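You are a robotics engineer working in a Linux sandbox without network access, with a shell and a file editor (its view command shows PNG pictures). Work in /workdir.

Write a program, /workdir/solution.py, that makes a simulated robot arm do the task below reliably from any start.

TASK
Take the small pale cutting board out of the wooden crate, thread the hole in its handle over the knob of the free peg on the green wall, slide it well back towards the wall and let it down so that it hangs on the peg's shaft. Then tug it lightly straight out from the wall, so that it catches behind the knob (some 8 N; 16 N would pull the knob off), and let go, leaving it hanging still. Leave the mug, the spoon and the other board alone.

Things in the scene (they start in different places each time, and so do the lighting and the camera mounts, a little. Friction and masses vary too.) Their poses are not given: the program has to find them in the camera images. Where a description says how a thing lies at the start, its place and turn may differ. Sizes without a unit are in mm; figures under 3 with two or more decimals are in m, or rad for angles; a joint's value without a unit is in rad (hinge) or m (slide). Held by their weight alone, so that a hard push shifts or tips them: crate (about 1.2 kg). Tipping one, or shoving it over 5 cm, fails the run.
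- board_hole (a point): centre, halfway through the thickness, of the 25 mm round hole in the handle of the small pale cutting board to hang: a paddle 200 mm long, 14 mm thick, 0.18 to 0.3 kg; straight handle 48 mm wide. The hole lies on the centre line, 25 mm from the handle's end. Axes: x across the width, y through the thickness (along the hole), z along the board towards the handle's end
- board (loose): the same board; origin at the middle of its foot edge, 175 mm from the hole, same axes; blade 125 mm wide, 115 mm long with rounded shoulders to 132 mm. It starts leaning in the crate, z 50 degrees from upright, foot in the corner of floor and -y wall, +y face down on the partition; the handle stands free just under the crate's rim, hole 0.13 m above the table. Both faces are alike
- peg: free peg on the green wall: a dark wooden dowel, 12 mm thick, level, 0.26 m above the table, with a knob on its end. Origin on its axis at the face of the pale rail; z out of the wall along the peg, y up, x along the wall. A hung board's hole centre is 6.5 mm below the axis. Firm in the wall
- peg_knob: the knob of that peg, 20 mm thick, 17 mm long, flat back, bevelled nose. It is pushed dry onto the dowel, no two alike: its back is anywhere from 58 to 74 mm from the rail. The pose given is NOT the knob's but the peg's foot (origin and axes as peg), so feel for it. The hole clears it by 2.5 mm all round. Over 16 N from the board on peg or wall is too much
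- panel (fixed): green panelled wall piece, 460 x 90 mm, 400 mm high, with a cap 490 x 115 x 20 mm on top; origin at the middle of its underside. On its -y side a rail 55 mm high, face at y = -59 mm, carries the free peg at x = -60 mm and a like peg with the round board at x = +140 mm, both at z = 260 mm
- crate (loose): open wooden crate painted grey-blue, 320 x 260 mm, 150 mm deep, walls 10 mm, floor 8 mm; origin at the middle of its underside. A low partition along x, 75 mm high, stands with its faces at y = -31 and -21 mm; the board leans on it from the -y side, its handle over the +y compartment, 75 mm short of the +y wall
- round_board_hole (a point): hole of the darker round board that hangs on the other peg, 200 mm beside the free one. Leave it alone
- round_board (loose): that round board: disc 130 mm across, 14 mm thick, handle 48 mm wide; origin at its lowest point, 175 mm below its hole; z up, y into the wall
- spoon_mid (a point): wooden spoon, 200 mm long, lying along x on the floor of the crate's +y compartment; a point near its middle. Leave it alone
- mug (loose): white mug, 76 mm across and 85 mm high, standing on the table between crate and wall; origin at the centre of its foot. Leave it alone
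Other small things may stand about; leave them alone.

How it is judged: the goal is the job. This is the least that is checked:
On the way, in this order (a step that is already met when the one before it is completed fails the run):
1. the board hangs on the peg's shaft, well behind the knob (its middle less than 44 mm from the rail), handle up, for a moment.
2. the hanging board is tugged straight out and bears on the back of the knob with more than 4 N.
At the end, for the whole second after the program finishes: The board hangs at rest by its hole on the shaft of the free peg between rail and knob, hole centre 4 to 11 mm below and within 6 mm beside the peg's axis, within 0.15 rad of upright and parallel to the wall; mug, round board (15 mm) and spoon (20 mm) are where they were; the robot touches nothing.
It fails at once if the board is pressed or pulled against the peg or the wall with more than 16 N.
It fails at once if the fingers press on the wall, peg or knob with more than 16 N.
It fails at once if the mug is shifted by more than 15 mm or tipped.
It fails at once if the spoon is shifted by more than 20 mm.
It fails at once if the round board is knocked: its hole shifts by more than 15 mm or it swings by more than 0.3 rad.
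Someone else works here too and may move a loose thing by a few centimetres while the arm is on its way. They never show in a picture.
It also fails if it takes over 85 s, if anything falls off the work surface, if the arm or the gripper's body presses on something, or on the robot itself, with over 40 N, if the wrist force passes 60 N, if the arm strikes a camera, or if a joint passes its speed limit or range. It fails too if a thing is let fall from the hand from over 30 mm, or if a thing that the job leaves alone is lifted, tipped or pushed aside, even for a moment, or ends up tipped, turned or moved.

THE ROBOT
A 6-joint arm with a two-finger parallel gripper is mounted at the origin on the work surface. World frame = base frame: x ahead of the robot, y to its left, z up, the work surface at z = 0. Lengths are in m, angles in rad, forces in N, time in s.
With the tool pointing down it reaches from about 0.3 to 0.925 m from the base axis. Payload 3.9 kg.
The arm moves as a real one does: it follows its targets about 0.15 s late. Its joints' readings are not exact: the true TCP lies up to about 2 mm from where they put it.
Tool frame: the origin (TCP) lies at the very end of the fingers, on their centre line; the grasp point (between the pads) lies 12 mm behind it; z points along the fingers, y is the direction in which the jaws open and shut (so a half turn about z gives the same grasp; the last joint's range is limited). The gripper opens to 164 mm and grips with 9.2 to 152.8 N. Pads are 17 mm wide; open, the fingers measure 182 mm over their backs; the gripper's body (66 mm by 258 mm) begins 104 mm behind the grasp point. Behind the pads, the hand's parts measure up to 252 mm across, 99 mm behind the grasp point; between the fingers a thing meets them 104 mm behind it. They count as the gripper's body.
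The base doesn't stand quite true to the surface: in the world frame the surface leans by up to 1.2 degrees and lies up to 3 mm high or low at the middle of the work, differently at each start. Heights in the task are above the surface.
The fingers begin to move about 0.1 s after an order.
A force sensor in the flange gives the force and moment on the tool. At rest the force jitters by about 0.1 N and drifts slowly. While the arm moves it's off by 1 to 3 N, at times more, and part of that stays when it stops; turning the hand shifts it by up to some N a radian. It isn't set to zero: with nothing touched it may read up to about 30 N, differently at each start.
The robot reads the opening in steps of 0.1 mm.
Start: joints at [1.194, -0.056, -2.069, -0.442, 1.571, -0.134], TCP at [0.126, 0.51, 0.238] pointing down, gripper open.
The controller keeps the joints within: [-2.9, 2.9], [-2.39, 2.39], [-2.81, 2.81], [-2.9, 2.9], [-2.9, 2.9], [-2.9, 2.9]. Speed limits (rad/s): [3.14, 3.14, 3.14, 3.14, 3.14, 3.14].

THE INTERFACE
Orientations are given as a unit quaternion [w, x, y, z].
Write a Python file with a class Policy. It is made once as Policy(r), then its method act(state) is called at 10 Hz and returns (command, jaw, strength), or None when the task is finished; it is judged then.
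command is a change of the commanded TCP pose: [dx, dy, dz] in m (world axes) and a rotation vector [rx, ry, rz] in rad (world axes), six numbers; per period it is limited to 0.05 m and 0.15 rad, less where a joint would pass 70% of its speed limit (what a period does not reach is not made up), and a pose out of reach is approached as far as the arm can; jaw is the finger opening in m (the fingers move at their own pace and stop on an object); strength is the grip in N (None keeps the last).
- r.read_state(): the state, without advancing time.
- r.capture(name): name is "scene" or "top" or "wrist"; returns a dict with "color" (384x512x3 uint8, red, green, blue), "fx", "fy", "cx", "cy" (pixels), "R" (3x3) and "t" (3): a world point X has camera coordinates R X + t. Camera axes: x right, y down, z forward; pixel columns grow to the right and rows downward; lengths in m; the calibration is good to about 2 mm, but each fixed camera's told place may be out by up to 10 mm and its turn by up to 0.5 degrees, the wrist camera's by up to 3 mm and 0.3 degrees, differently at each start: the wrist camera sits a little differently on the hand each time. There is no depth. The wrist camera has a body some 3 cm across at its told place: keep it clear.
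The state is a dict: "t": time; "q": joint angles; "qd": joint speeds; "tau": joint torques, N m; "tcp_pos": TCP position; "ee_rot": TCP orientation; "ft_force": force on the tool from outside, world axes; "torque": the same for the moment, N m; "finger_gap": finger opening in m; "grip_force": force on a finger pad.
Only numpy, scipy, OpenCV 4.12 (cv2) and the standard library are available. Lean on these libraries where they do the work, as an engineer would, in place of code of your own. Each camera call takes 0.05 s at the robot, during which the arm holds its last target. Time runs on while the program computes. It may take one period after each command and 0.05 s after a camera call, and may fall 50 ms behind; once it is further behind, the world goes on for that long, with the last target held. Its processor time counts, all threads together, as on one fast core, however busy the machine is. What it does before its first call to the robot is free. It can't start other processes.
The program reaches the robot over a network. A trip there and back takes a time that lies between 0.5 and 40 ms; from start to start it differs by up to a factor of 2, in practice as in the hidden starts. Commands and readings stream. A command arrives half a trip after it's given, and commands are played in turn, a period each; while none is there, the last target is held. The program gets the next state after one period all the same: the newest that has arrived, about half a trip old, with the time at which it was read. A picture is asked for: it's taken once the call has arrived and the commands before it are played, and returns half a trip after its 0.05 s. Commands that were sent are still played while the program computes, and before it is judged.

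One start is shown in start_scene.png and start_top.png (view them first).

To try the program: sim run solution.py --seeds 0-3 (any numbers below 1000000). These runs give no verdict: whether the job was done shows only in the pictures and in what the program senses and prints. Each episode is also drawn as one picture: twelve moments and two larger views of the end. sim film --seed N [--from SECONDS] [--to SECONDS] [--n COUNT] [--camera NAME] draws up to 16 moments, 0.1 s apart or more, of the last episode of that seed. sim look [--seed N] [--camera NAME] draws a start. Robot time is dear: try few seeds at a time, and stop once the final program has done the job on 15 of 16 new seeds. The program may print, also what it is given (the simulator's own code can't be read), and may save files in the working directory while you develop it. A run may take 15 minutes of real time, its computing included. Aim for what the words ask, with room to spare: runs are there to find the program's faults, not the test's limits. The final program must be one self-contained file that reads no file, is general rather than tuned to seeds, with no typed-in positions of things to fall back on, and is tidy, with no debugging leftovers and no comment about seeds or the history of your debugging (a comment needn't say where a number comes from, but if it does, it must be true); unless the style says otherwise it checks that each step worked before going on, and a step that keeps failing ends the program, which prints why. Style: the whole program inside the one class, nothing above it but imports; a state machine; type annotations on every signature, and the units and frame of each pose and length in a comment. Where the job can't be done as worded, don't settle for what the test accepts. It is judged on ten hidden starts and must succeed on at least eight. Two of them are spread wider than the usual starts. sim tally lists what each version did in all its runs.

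View /workdir/start_scene.png

View /workdir/start_top.png

```bash
cd /workdir; ls -la; sim --help; sim run --help; sim film --help; sim look --help; python3 -V; nproc
```

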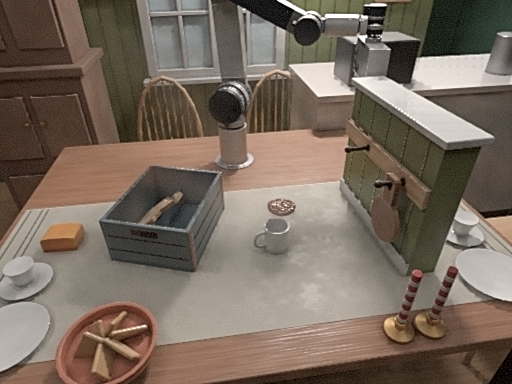

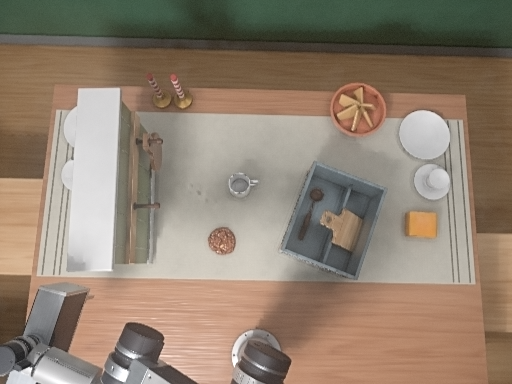

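```text
total 576
drwxr-xr-x  3 agent agent   4096 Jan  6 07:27 .
drwxr-xr-x 23 root  root    4096 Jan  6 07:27 ..
drwxr-xr-x  2 agent agent   4096 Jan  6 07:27 pics
-rw-r--r--  1 agent agent 323649 Jan  1  1970 start_scene.png
-rw-r--r--  1 agent agent 249108 Jan  1  1970 start_top.png
usage: sim [-h] {run,look,film,tally} ...

positional arguments:
  {run,look,film,tally}

options:
  -h, --help            show this help message and exit
usage: sim run [-h] [--seeds SEEDS] [--film] program

positional arguments:
  program

options:
  -h, --help     show this help message and exit
  --seeds SEEDS
  --film
usage: sim film [-h] [--seed SEED] [--from START] [--to STOP] [--n N]
                [--camera CAMERA]

options:
  -h, --help       show this help message and exit
  --seed SEED
  --from START
  --to STOP
  --n N
  --camera CAMERA
usage: sim look [-h] [--seed SEED] [--camera CAMERA]

options:
  -h, --help       show this help message and exit
  --seed SEED
  --camera CAMERA
Python 3.13.15
4
```

```bash
cd /workdir; sim tally; for s in 1 2 3; do sim look --seed $s; done; sim look --seed 1 --camera wrist; ls pics; python3 -c "import matplotlib; print(1)"; pip list 2>/dev/null
```

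```text
no runs yet
picture: /workdir/pics/look_1.png
picture: /workdir/pics/look_2.png
picture: /workdir/pics/look_3.png
picture: /workdir/pics/look_4.png
look_1.png
look_2.png
look_3.png
look_4.png
Traceback (most recent call last):
  File "<string>", line 1, in <module>
    import matplotlib; print(1)
    ^^^^^^^^^^^^^^^^^
ModuleNotFoundError: No module named 'matplotlib'
```

View /workdir/pics/look_1.png

View /workdir/pics/look_2.png

View /workdir/pics/look_3.png

View /workdir/pics/look_4.png

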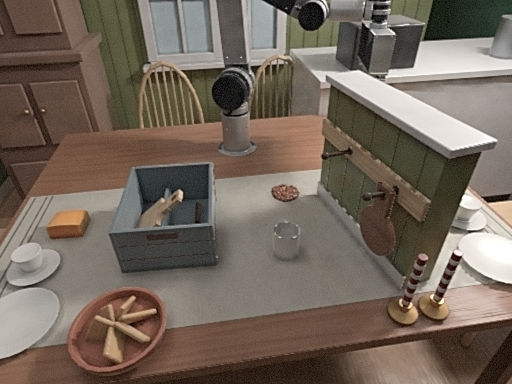

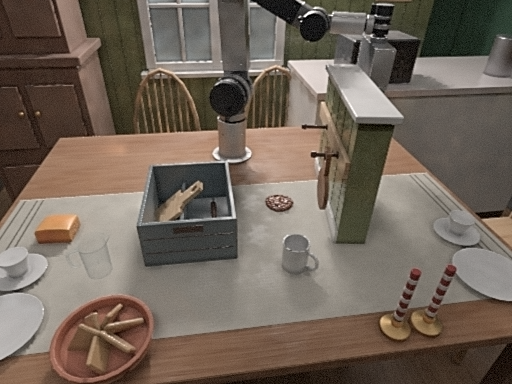

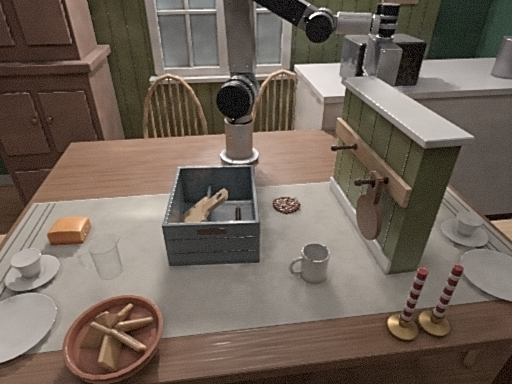

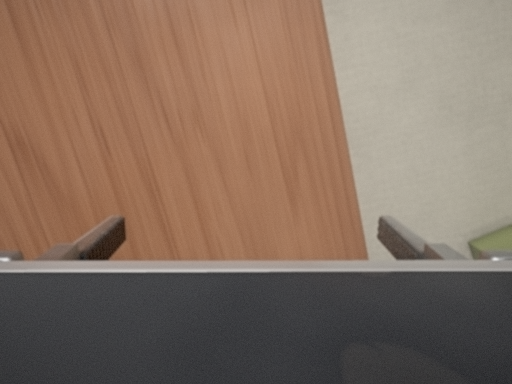

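```bash
cd /workdir; mkdir -p dev data; cat > dev/probe0.py <<'E'
import numpy as np, pickle, time, os
class Policy:
    def __init__(s, r):
        s.r=r
    def act(s, st):
        d={n:s.r.capture(n) for n in ("scene","top","wrist")}
        d['st']=st
        k=len([f for f in os.listdir('/workdir/data') if f.startswith('p0_')])
        pickle.dump(d,open(f'/workdir/data/p0_{k}.pkl','wb'))
        np.set_printoptions(precision=4,suppress=True)
        if k==0:
            print(st)
            for n in ("scene","top","wrist"):
                c=d[n]; print(n,{a:b for a,b in c.items() if a!='color'}, -np.array(c['R']).T@c['t'])
        return None
E
sim run dev/probe0.py --seeds 0-0; ls data pics
```

```text
seed 0: ran (1.57 s)
  peaks (forces smoothed over 0.04 s; joint_speed as a share of its limit): {'wrist_N': 0.03, 'joint_speed': 0.0}
  printed:
    {'t': 0.0, 'q': array([ 1.1938, -0.0562, -2.069 , -0.4414,  1.5708, -0.1342]), 'qd': array([ 0.0005, -0.0006, -0.0007, -0.0008, -0.0006,  0.0003]), 'tau': array([ -0.0277, -31.644 ,  33.1072,  -7.7915,  -0.0228,   0.0055]), 'tcp_pos': array([0.1262, 0.5095, 0.2383]), 'ee_rot': array([ 0.0001,  0.7875,  0.6163, -0.0002]), 'ft_force': array([ 3.3798,  5.9309, -9.8982]), 'torque': array([ 0.1553, -0.1986, -0.0652]), 'grip_force': 0.0, 'finger_gap': 0.16404}
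    scene {'fx': 350.92264841067686, 'fy': 350.92264841067686, 'cx': 253.13867663435101, 'cy': 191.33633946913255, 'R': array([[ 0.1531,  0.988 ,  0.0201],
           [ 0.5489, -0.0681, -0.8331],
           [-0.8217,  0.1386, -0.5528]]), 't': array([-0.08  , -0.1597,  1.5823])} [ 1.4002 -0.1512  0.7432]
    top {'fx': 389.92334254772305, 'fy': 389.92334254772305, 'cx': 259.45695088194964, 'cy': 188.7773912710847, 'R': array([[ 0.008 , -0.9999, -0.0104],
           [-0.9833, -0.006 , -0.1819],
           [ 0.1819,  0.0117, -0.9833]]), 't': array([-0.0056,  0.5741,  1.3558])} [ 0.3179 -0.018   1.4375]
    wrist {'fx': 375.21043687682413, 'fy': 375.21043687682413, 'cx': 250.7113897467318, 'cy': 186.34413874472648, 'R': array([[ 0.9706, -0.2406, -0.0004],
           [-0.2339, -0.9443,  0.2315],
           [-0.056 , -0.2246, -0.9728]]), 't': array([0.0031, 0.4801, 0.6004])} [0.1429 0.589  0.473 ]
1 run
data:
p0_0.pkl

pics:
look_1.png
look_2.png
look_3.png
look_4.png
```

```bash
cd /workdir; sim run dev/probe0.py --seeds 1-11 | grep seed; cat > dev/sheet.py <<'E'
import cv2, numpy as np
def sheet(ims,path,cols=3,scale=1):
    ims=[cv2.resize(i,None,fx=scale,fy=scale,interpolation=cv2.INTER_CUBIC) if scale!=1 else i for i in ims]
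    ims=[np.dstack([i]*3) if i.ndim==2 else i for i in ims]
    while len(ims)%cols: ims.append(np.zeros_like(ims[0]))
    cv2.imwrite(path,np.vstack([np.hstack(ims[i:i+cols]) for i in range(0,len(ims),cols)])[...,::-1])
E
cd dev; python3 -c "
from sheet import *; import pickle
D=[pickle.load(open(f'../data/p0_{k}.pkl','rb')) for k in range(12)]
sheet([d['top']['color'] for d in D],'../pics/a.png',3)
sheet([d['scene']['color'] for d in D],'../pics/b.png',3)
for d in D: print([(np.round(-d[n]['R'].T@d[n]['t'],3),round(d[n]['fx'],1)) for n in ('top','scene','wrist')])
"
```

View /workdir/pics/a.png

View /workdir/pics/b.png

```text
seed 1: ran (1.55 s)
seed 2: ran (1.52 s)
seed 3: ran (1.55 s)
seed 4: ran (1.52 s)
seed 5: ran (1.55 s)
seed 6: ran (1.52 s)
seed 7: ran (1.52 s)
seed 8: ran (1.52 s)
seed 9: ran (1.55 s)
seed 10: ran (1.55 s)
seed 11: ran (1.54 s)
[(array([ 0.318, -0.018,  1.438]), 389.9), (array([ 1.4  , -0.151,  0.743]), 350.9), (array([0.143, 0.589, 0.473]), 375.2)]
[(array([ 0.308, -0.03 ,  1.418]), 389.9), (array([ 1.369, -0.124,  0.734]), 350.9), (array([0.143, 0.589, 0.473]), 375.2)]
[(array([0.335, 0.022, 1.417]), 389.9), (array([ 1.398, -0.12 ,  0.725]), 350.9), (array([0.143, 0.589, 0.473]), 375.2)]
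[(array([ 0.313, -0.022,  1.444]), 389.9), (array([ 1.375, -0.117,  0.748]), 350.9), (array([0.143, 0.589, 0.473]), 375.2)]
[(array([ 0.346, -0.005,  1.441]), 389.9), (array([ 1.421, -0.121,  0.725]), 350.9), (array([0.143, 0.589, 0.473]), 375.2)]
[(array([ 0.318, -0.027,  1.443]), 389.9), (array([ 1.414, -0.132,  0.734]), 350.9), (array([0.143, 0.589, 0.473]), 375.2)]
[(array([ 0.282, -0.026,  1.422]), 389.9), (array([ 1.367, -0.145,  0.722]), 350.9), (array([0.143, 0.589, 0.473]), 375.2)]
[(array([ 3.28e-01, -1.00e-03,  1.42e+00]), 389.9), (array([ 1.413, -0.114,  0.737]), 350.9), (array([0.143, 0.589, 0.473]), 375.2)]
[(array([0.324, 0.013, 1.453]), 389.9), (array([ 1.407, -0.1  ,  0.728]), 350.9), (array([0.143, 0.589, 0.473]), 375.2)]
[(array([0.35 , 0.006, 1.435]), 389.9), (array([ 1.379, -0.115,  0.733]), 350.9), (array([0.143, 0.589, 0.473]), 375.2)]
[(array([ 0.33 , -0.022,  1.44 ]), 389.9), (array([ 1.42 , -0.131,  0.708]), 350.9), (array([0.143, 0.589, 0.473]), 375.2)]
[(array([0.312, 0.009, 1.445]), 389.9), (array([ 1.375, -0.122,  0.752]), 350.9), (array([0.143, 0.589, 0.473]), 375.2)]
```

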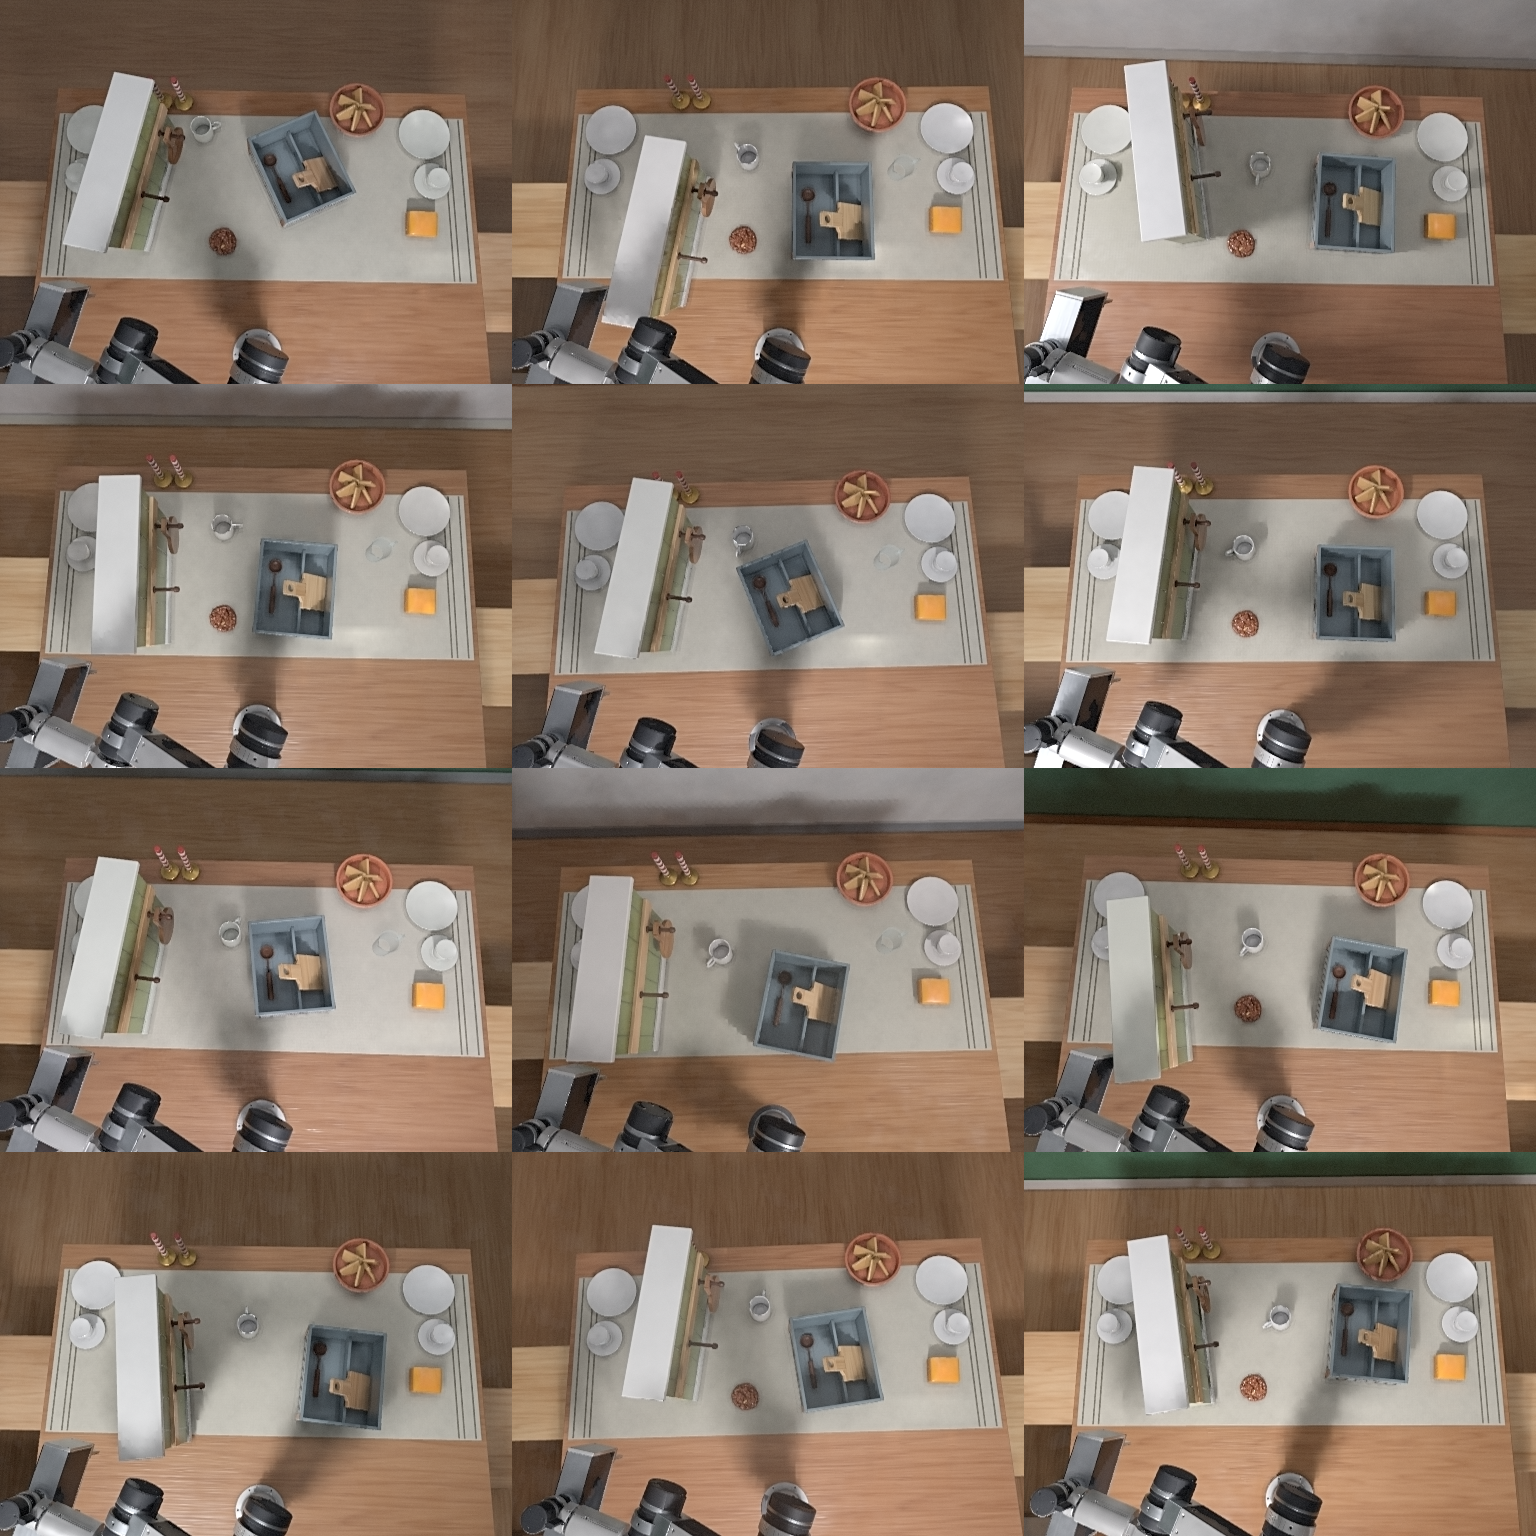

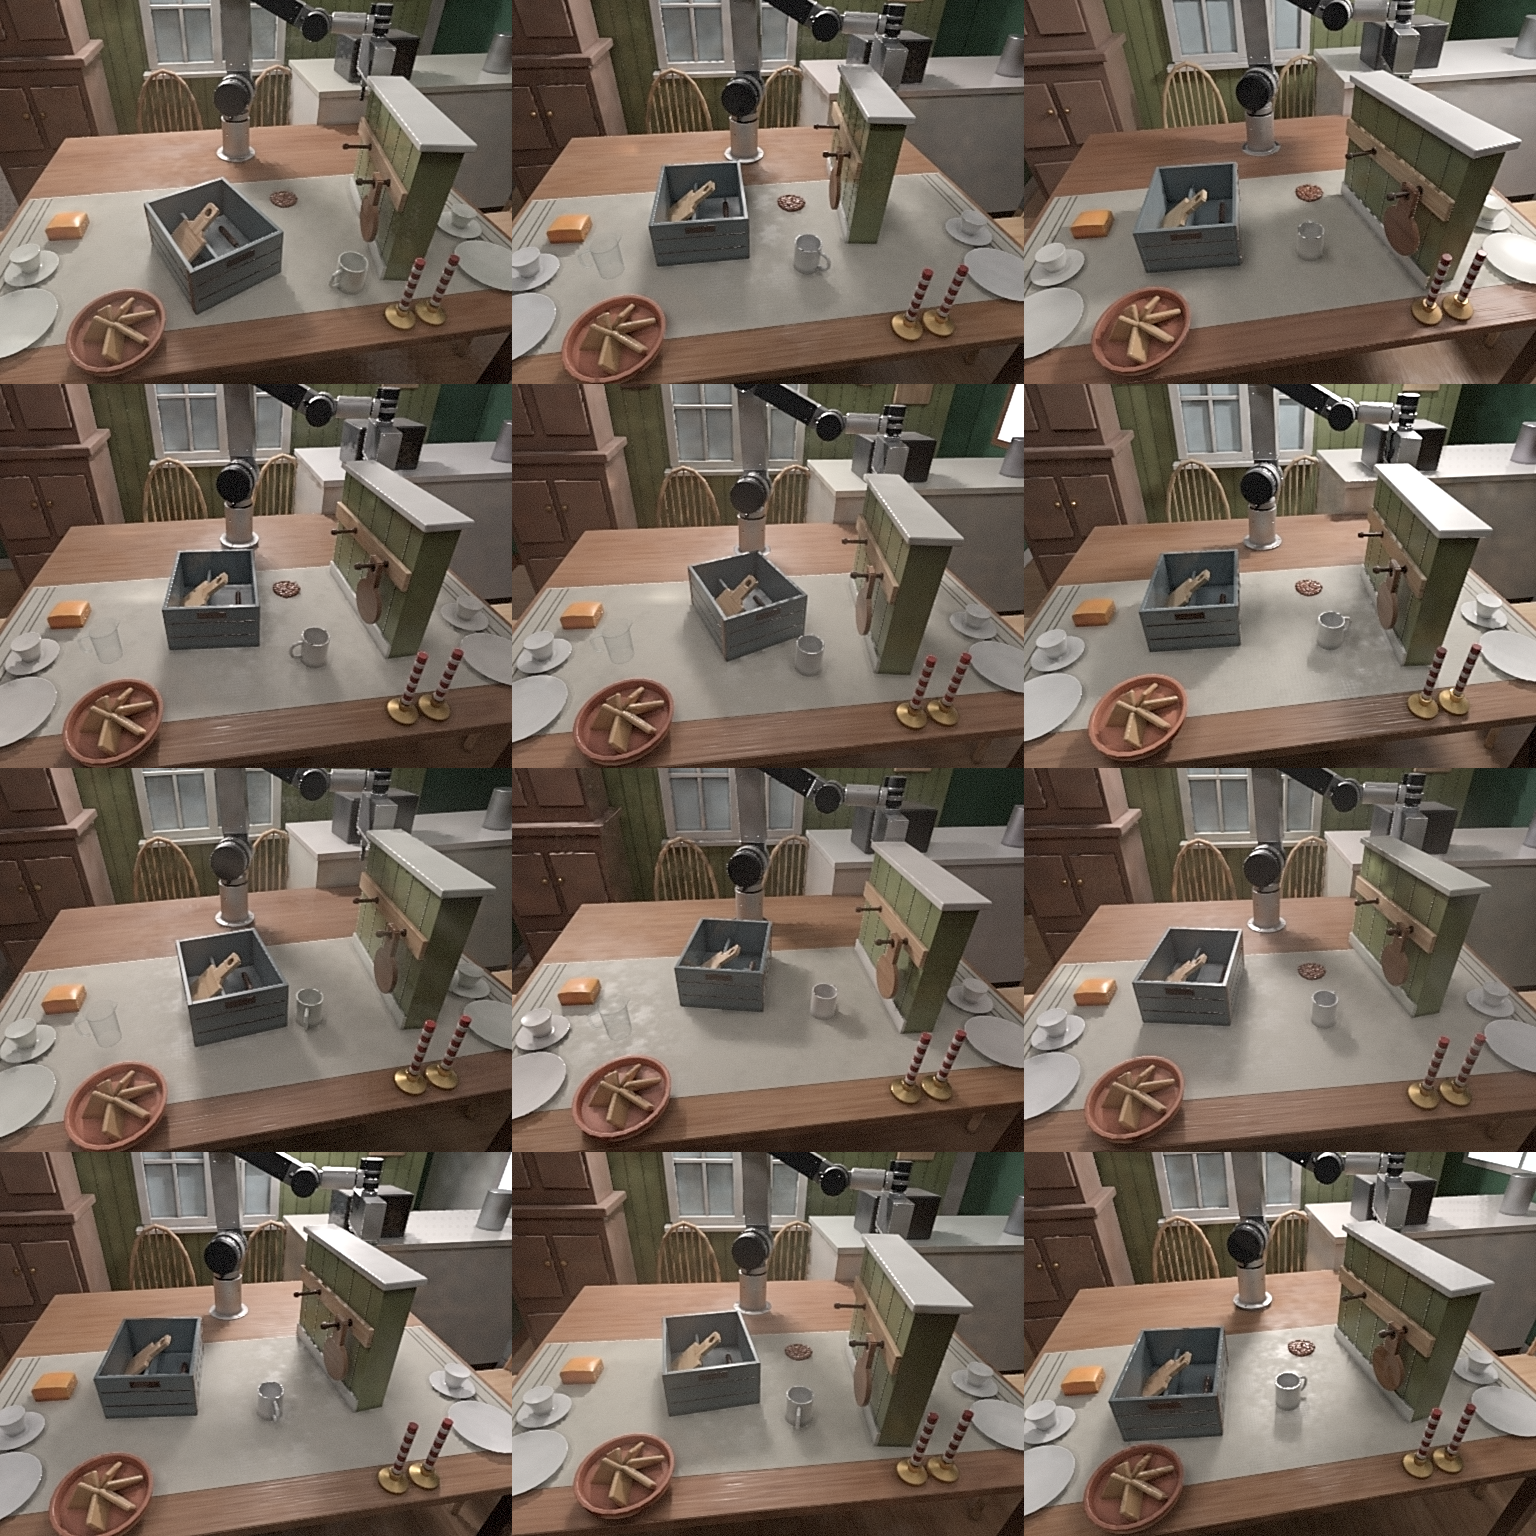

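```bash
cd /workdir/dev; cat > c1.py <<'E'
from sheet import *; import pickle
D=[pickle.load(open(f'../data/p0_{k}.pkl','rb')) for k in range(12)]
def cls(im):
    f=np.log(cv2.GaussianBlur(im.astype(np.float32),(0,0),0.8)+8)
    rg=f[...,0]-f[...,1]; gb=f[...,1]-f[...,2]; rb=rg+gb
    o=(im*0.3).astype(np.uint8)
    o[(rg<0.02)&(gb>0.2)]=(0,255,0)
    o[(rb<-0.08)&(gb<-0.02)]=(0,0,255)
    o[(rg>0.08)&(gb>0.17)]=(255,160,0)
    return o
sheet([cls(d['top']['color']) for d in D[:9]]+[cls(d['scene']['color']) for d in D[:3]],'../pics/a.png',3)
sheet([D[k]['top']['color'][60:280,50:400] for k in (0,2,7,8)],'../pics/b.png',2,2.5)
E
python3 c1.py
```

View /workdir/pics/a.png

View /workdir/pics/b.png

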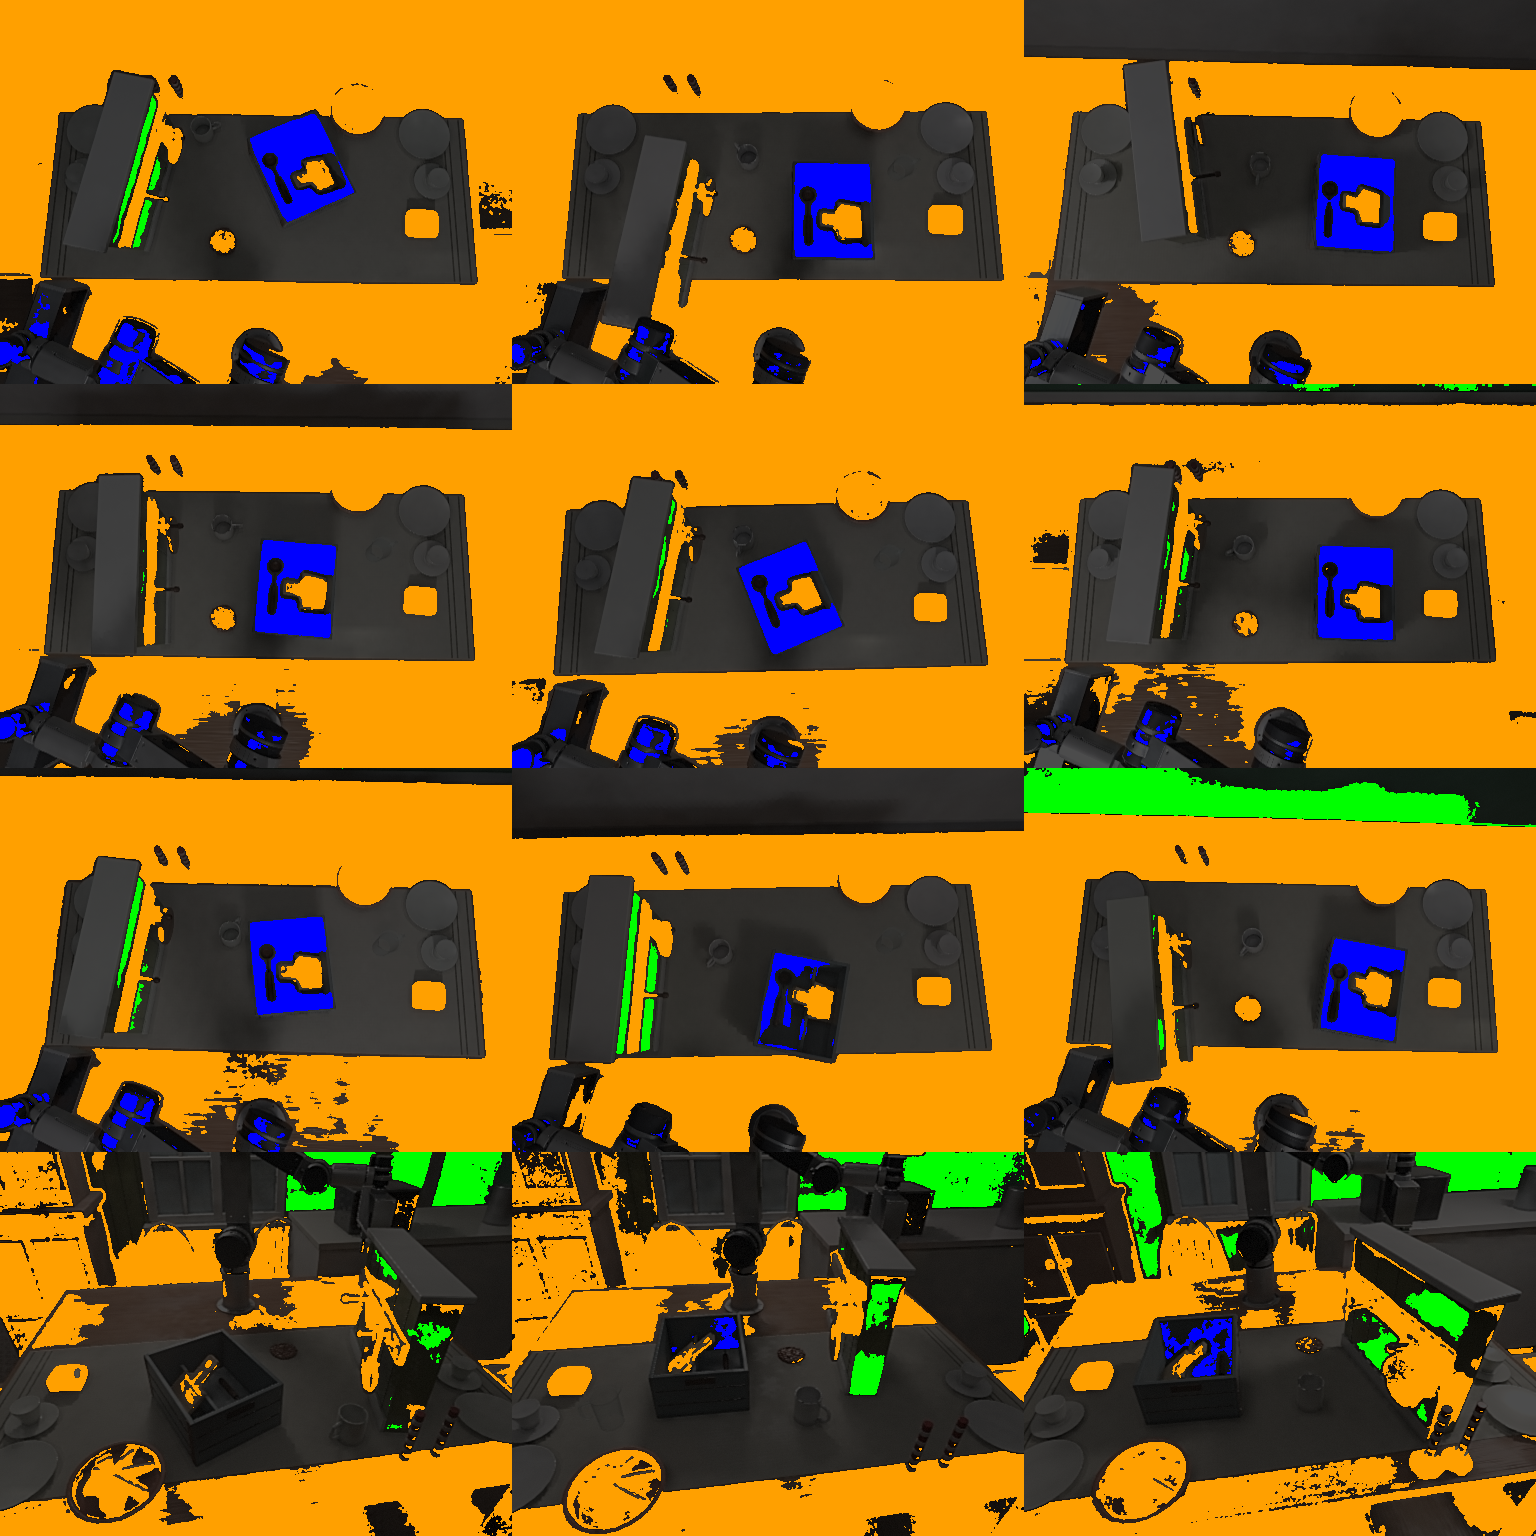

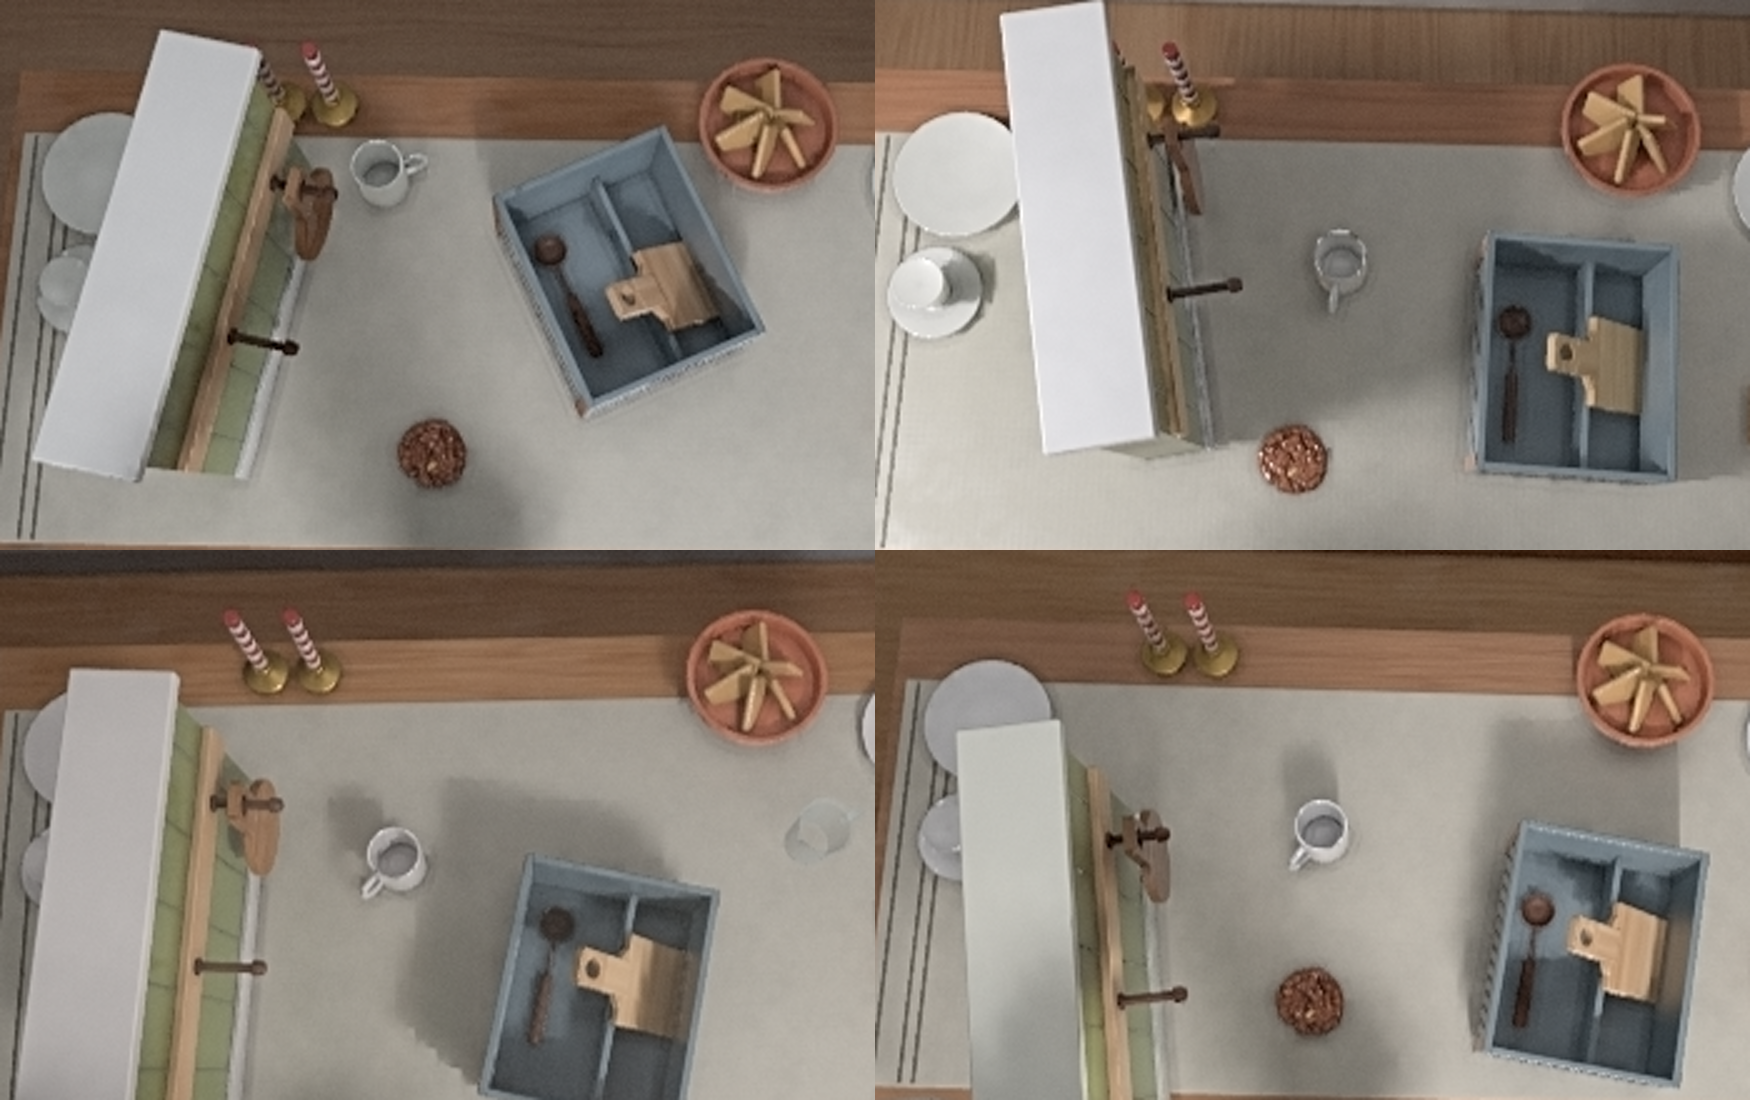

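```bash
cd /workdir/dev; cat > coarse.py <<'E'
import numpy as np, cv2, time
from scipy.spatial.transform import Rotation as Rot
def project(v,X):
    c=X@v['R'].T+v['t']; z=np.maximum(c[...,2],1e-3)
    return np.stack([v['fx']*c[...,0]/z+v['cx'],v['fy']*c[...,1]/z+v['cy']],-1)
def sample(im,uv):
    uv=uv.astype(np.float32)
    return cv2.remap(im,uv[...,0],uv[...,1],cv2.INTER_LINEAR,borderMode=cv2.BORDER_REPLICATE)
def grid(xs,ys,zs): return np.stack(np.meshgrid(xs,ys,zs,indexing='ij'),-1).reshape(-1,3)
def Rz(a): return Rot.from_euler('z',a).as_matrix()
def search(v,cues,c,span,step):
    xs,ys,yaws=[c[i]+np.arange(-span[i],span[i]+1e-6,step[i]) for i in range(3)]
    pl=grid(xs,ys,[0.]).astype(np.float32); best=(-9,None)
    for a in yaws:
        s=0
        for im,P in cues:
            s=s+sample(im,project(v,pl[:,None]+P@Rz(a).T)).mean(1)
        i=s.argmax()
        if s[i]>best[0]: best=(s[i],np.array([pl[i,0],pl[i,1],a]))
    return best
def feats(v):
    f=np.log(cv2.GaussianBlur(v['color'].astype(np.float32),(0,0),0.8)+8)
    rb=f[...,0]-f[...,2]; L=f.mean(2)
    grey=(np.ptp(f,axis=2)<0.2)&(L>np.median(L))
    return rb-np.median(rb[grey]), f[...,2]-np.median(f[...,2][grey])
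def ramp(x,a,b): return np.clip((x-a)/(b-a),0,1).astype(np.float32)
ls=np.linspace
def wall(v):
    rb,B=feats(v)
    white=ramp(B,-0.5,0.0)*ramp(rb,0.25,0.1); warm=ramp(rb,0.1,0.35)
    xs=ls(-.22,.22,8)
    cues=[(white,grid(ls(-.235,.235,8),[-.048,0,.048],[.42])),(1-white,grid(xs,[-.045],[.1,.2,.36])),(warm,grid(xs*.9,[-.055],[.275])),
       (0.5*white,grid(ls(-.2,.05,6),[-.16],[0]))]
    s,p=search(v,cues,[.6,.3,0],[.36,.36,.7],[.02,.02,.07])
    dark=ramp(cv2.medianBlur(B,11)-B,0,0.6)
    cues+=[(0.5*dark,grid([-.06],ls(-.075,-.125,6),[.26])),(0.5*(1-white),grid([-.22,.22],[-.045],[.1,.2,.3,.36]))]
    return search(v,cues,p,[.06,.024,.1],[.004,.004,.0125])
LEAN=Rot.from_euler('x',-50,degrees=True).as_matrix()
def board(v):
    rb,B=feats(v)
    warm=ramp(rb,0.0,0.25); blue=ramp(rb,0.0,-0.15)
    f=lambda P:(P-[0,0,.175])@LEAN.T+[0,0,.126]
    ins=f(np.vstack([grid([-.05,0,.05],[-.007],[.05,.08,.11]),grid([-.018,.018],[-.007],[.14,.165,.19])]))
    out=f(np.vstack([grid([-.08,.08],[0],[.05,.08,.11]),grid([-.06,-.04,.04,.06],[0],[.16,.19]),grid([-.02,.02],[0],[.23])]))
    cues=[(warm,ins),(blue,out)]
    s,p=search(v,cues,[.6,-.1,0],[.36,.45,1.2],[.015,.015,.2])
    return search(v,cues,p,[.021,.021,.3],[.003,.003,.03])
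if __name__=='__main__':
    import pickle; from sheet import *
    ims=[]
    for k in range(12):
        v=pickle.load(open(f'../data/p0_{k}.pkl','rb'))['top']
        t=time.process_time(); s,p=wall(v); s2,b=board(v); print(k,round(float(s),2),p.round(3),round(float(s2),2),b.round(3),time.process_time()-t)
        im=v['color'].copy()
        T=lambda P,p:project(v,np.array(P)@Rz(p[2]).T+[p[0],p[1],0]).round().astype(np.int32)
        cv2.polylines(im,[T([[-.245,-.0575,.42],[.245,-.0575,.42],[.245,.0575,.42],[-.245,.0575,.42]],p)],True,(255,0,0))
        cv2.polylines(im,[T([[-.06,-.059,.26],[-.06,-.14,.26]],p)],True,(0,255,0))
        o=np.array([[-.0625,0,0],[-.0625,0,.125],[-.024,0,.132],[-.024,0,.2],[.024,0,.2],[.024,0,.132],[.0625,0,.125],[.0625,0,0]])
        cv2.polylines(im,[T((o-[0,0,.175])@LEAN.T+[0,0,.126],b)],True,(255,0,0))
        ims.append(im)
    sheet(ims,'../pics/a.png',3)
E
python3 coarse.py
```

View /workdir/pics/a.png

```text
Traceback (most recent call last):
  File "/workdir/dev/coarse.py", line 53, in <module>
    t=time.process_time(); s,p=wall(v); s2,b=board(v); print(k,round(float(s),2),p.round(3),round(float(s2),2),b.round(3),time.process_time()-t)
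                               ~~~~^^^
  File "/workdir/dev/coarse.py", line 35, in wall
    dark=ramp(cv2.medianBlur(B,11)-B,0,0.6)
              ~~~~~~~~~~~~~~^^^^^^
cv2.error: OpenCV(4.12.0) /io/opencv/modules/imgproc/src/median_blur.simd.hpp:897: error: (-215:Assertion failed) src.depth() == CV_8U && (cn == 1 || cn == 3 || cn == 4) in function 'medianBlur'
```

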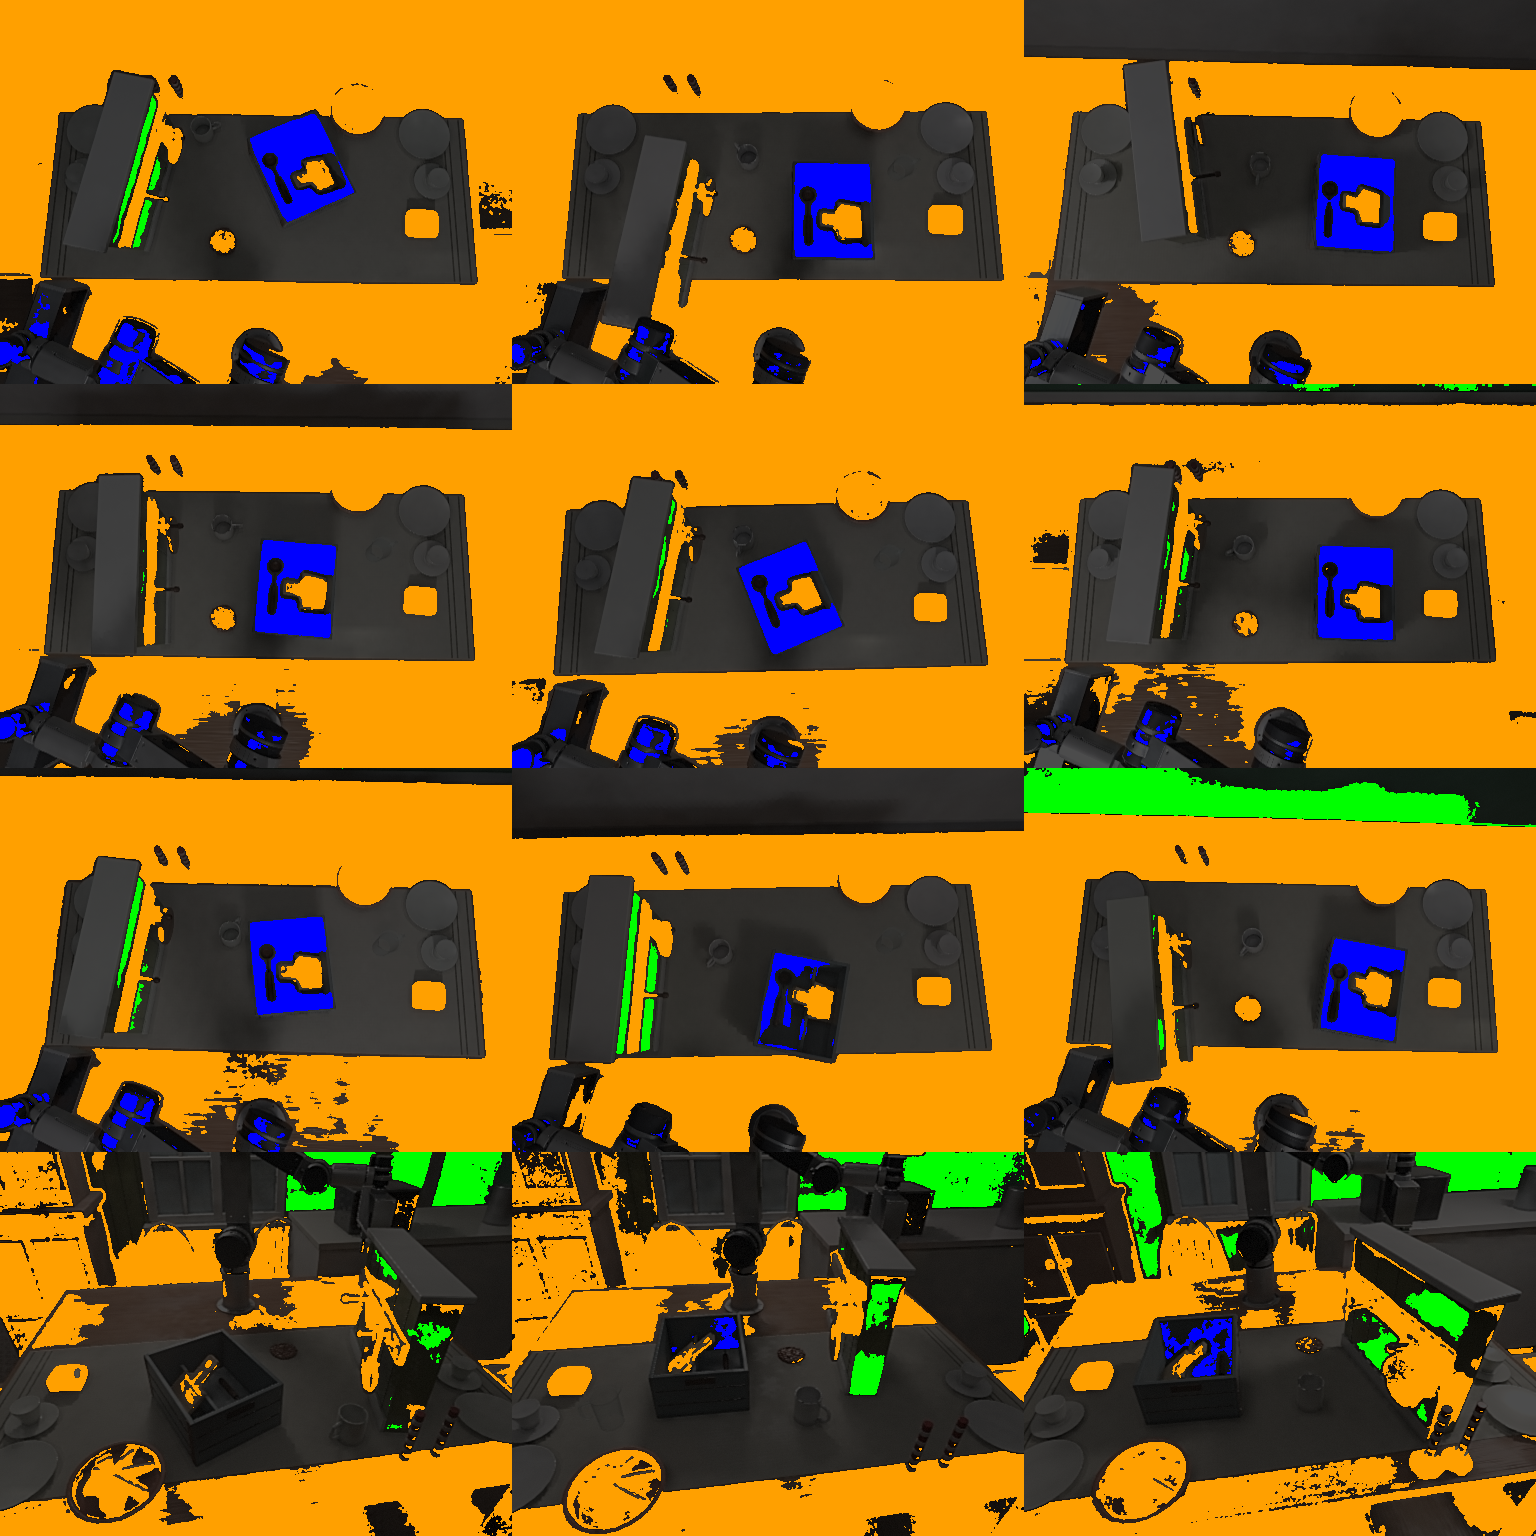

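```bash
cd /workdir/dev; sed -i 's/cv2.medianBlur(B,11)-B/cv2.morphologyEx(B,cv2.MORPH_BLACKHAT,np.ones((9,9),np.uint8))/' coarse.py; python3 coarse.py
```

View /workdir/pics/a.png

```text
0 4.19 [ 0.588  0.4   -0.222] 1.98 [ 0.594 -0.142  0.43 ] 0.6656631470000001
1 3.82 [ 0.4    0.34  -0.172] 1.97 [ 0.453 -0.16  -0.   ] 0.6718293250000003
2 3.74 [0.62  0.348 0.14 ] 1.99 [ 0.522 -0.223 -0.08 ] 0.6382459809999999
3 4.22 [0.516 0.372 0.038] 1.97 [ 0.483 -0.118 -0.03 ] 0.6724101839999999
4 4.26 [ 0.556  0.356 -0.185] 1.97 [ 0.483 -0.055  0.31 ] 0.6777615629999998
5 4.16 [ 0.564  0.368 -0.082] 1.95 [ 0.456 -0.241 -0.02 ] 0.677494458
6 4.32 [ 0.528  0.44  -0.115] 1.99 [ 0.513 -0.076  0.14 ] 0.6630561730000002
7 4.02 [ 0.508  0.436 -0.057] 1.8 [ 0.444 -0.1   -0.25 ] 0.6694499360000004
8 3.68 [0.424 0.4   0.14 ] 1.97 [ 0.474 -0.259 -0.17 ] 0.6695611070000007
9 4.1 [0.464 0.332 0.09 ] 1.98 [ 0.432 -0.241 -0.14 ] 0.6703987509999996
10 3.89 [ 0.608  0.324 -0.152] 1.94 [ 0.474 -0.166  0.09 ] 0.7011642189999998
11 4.23 [0.536 0.356 0.153] 1.98 [ 0.54  -0.259 -0.11 ] 0.6717077020000009
```

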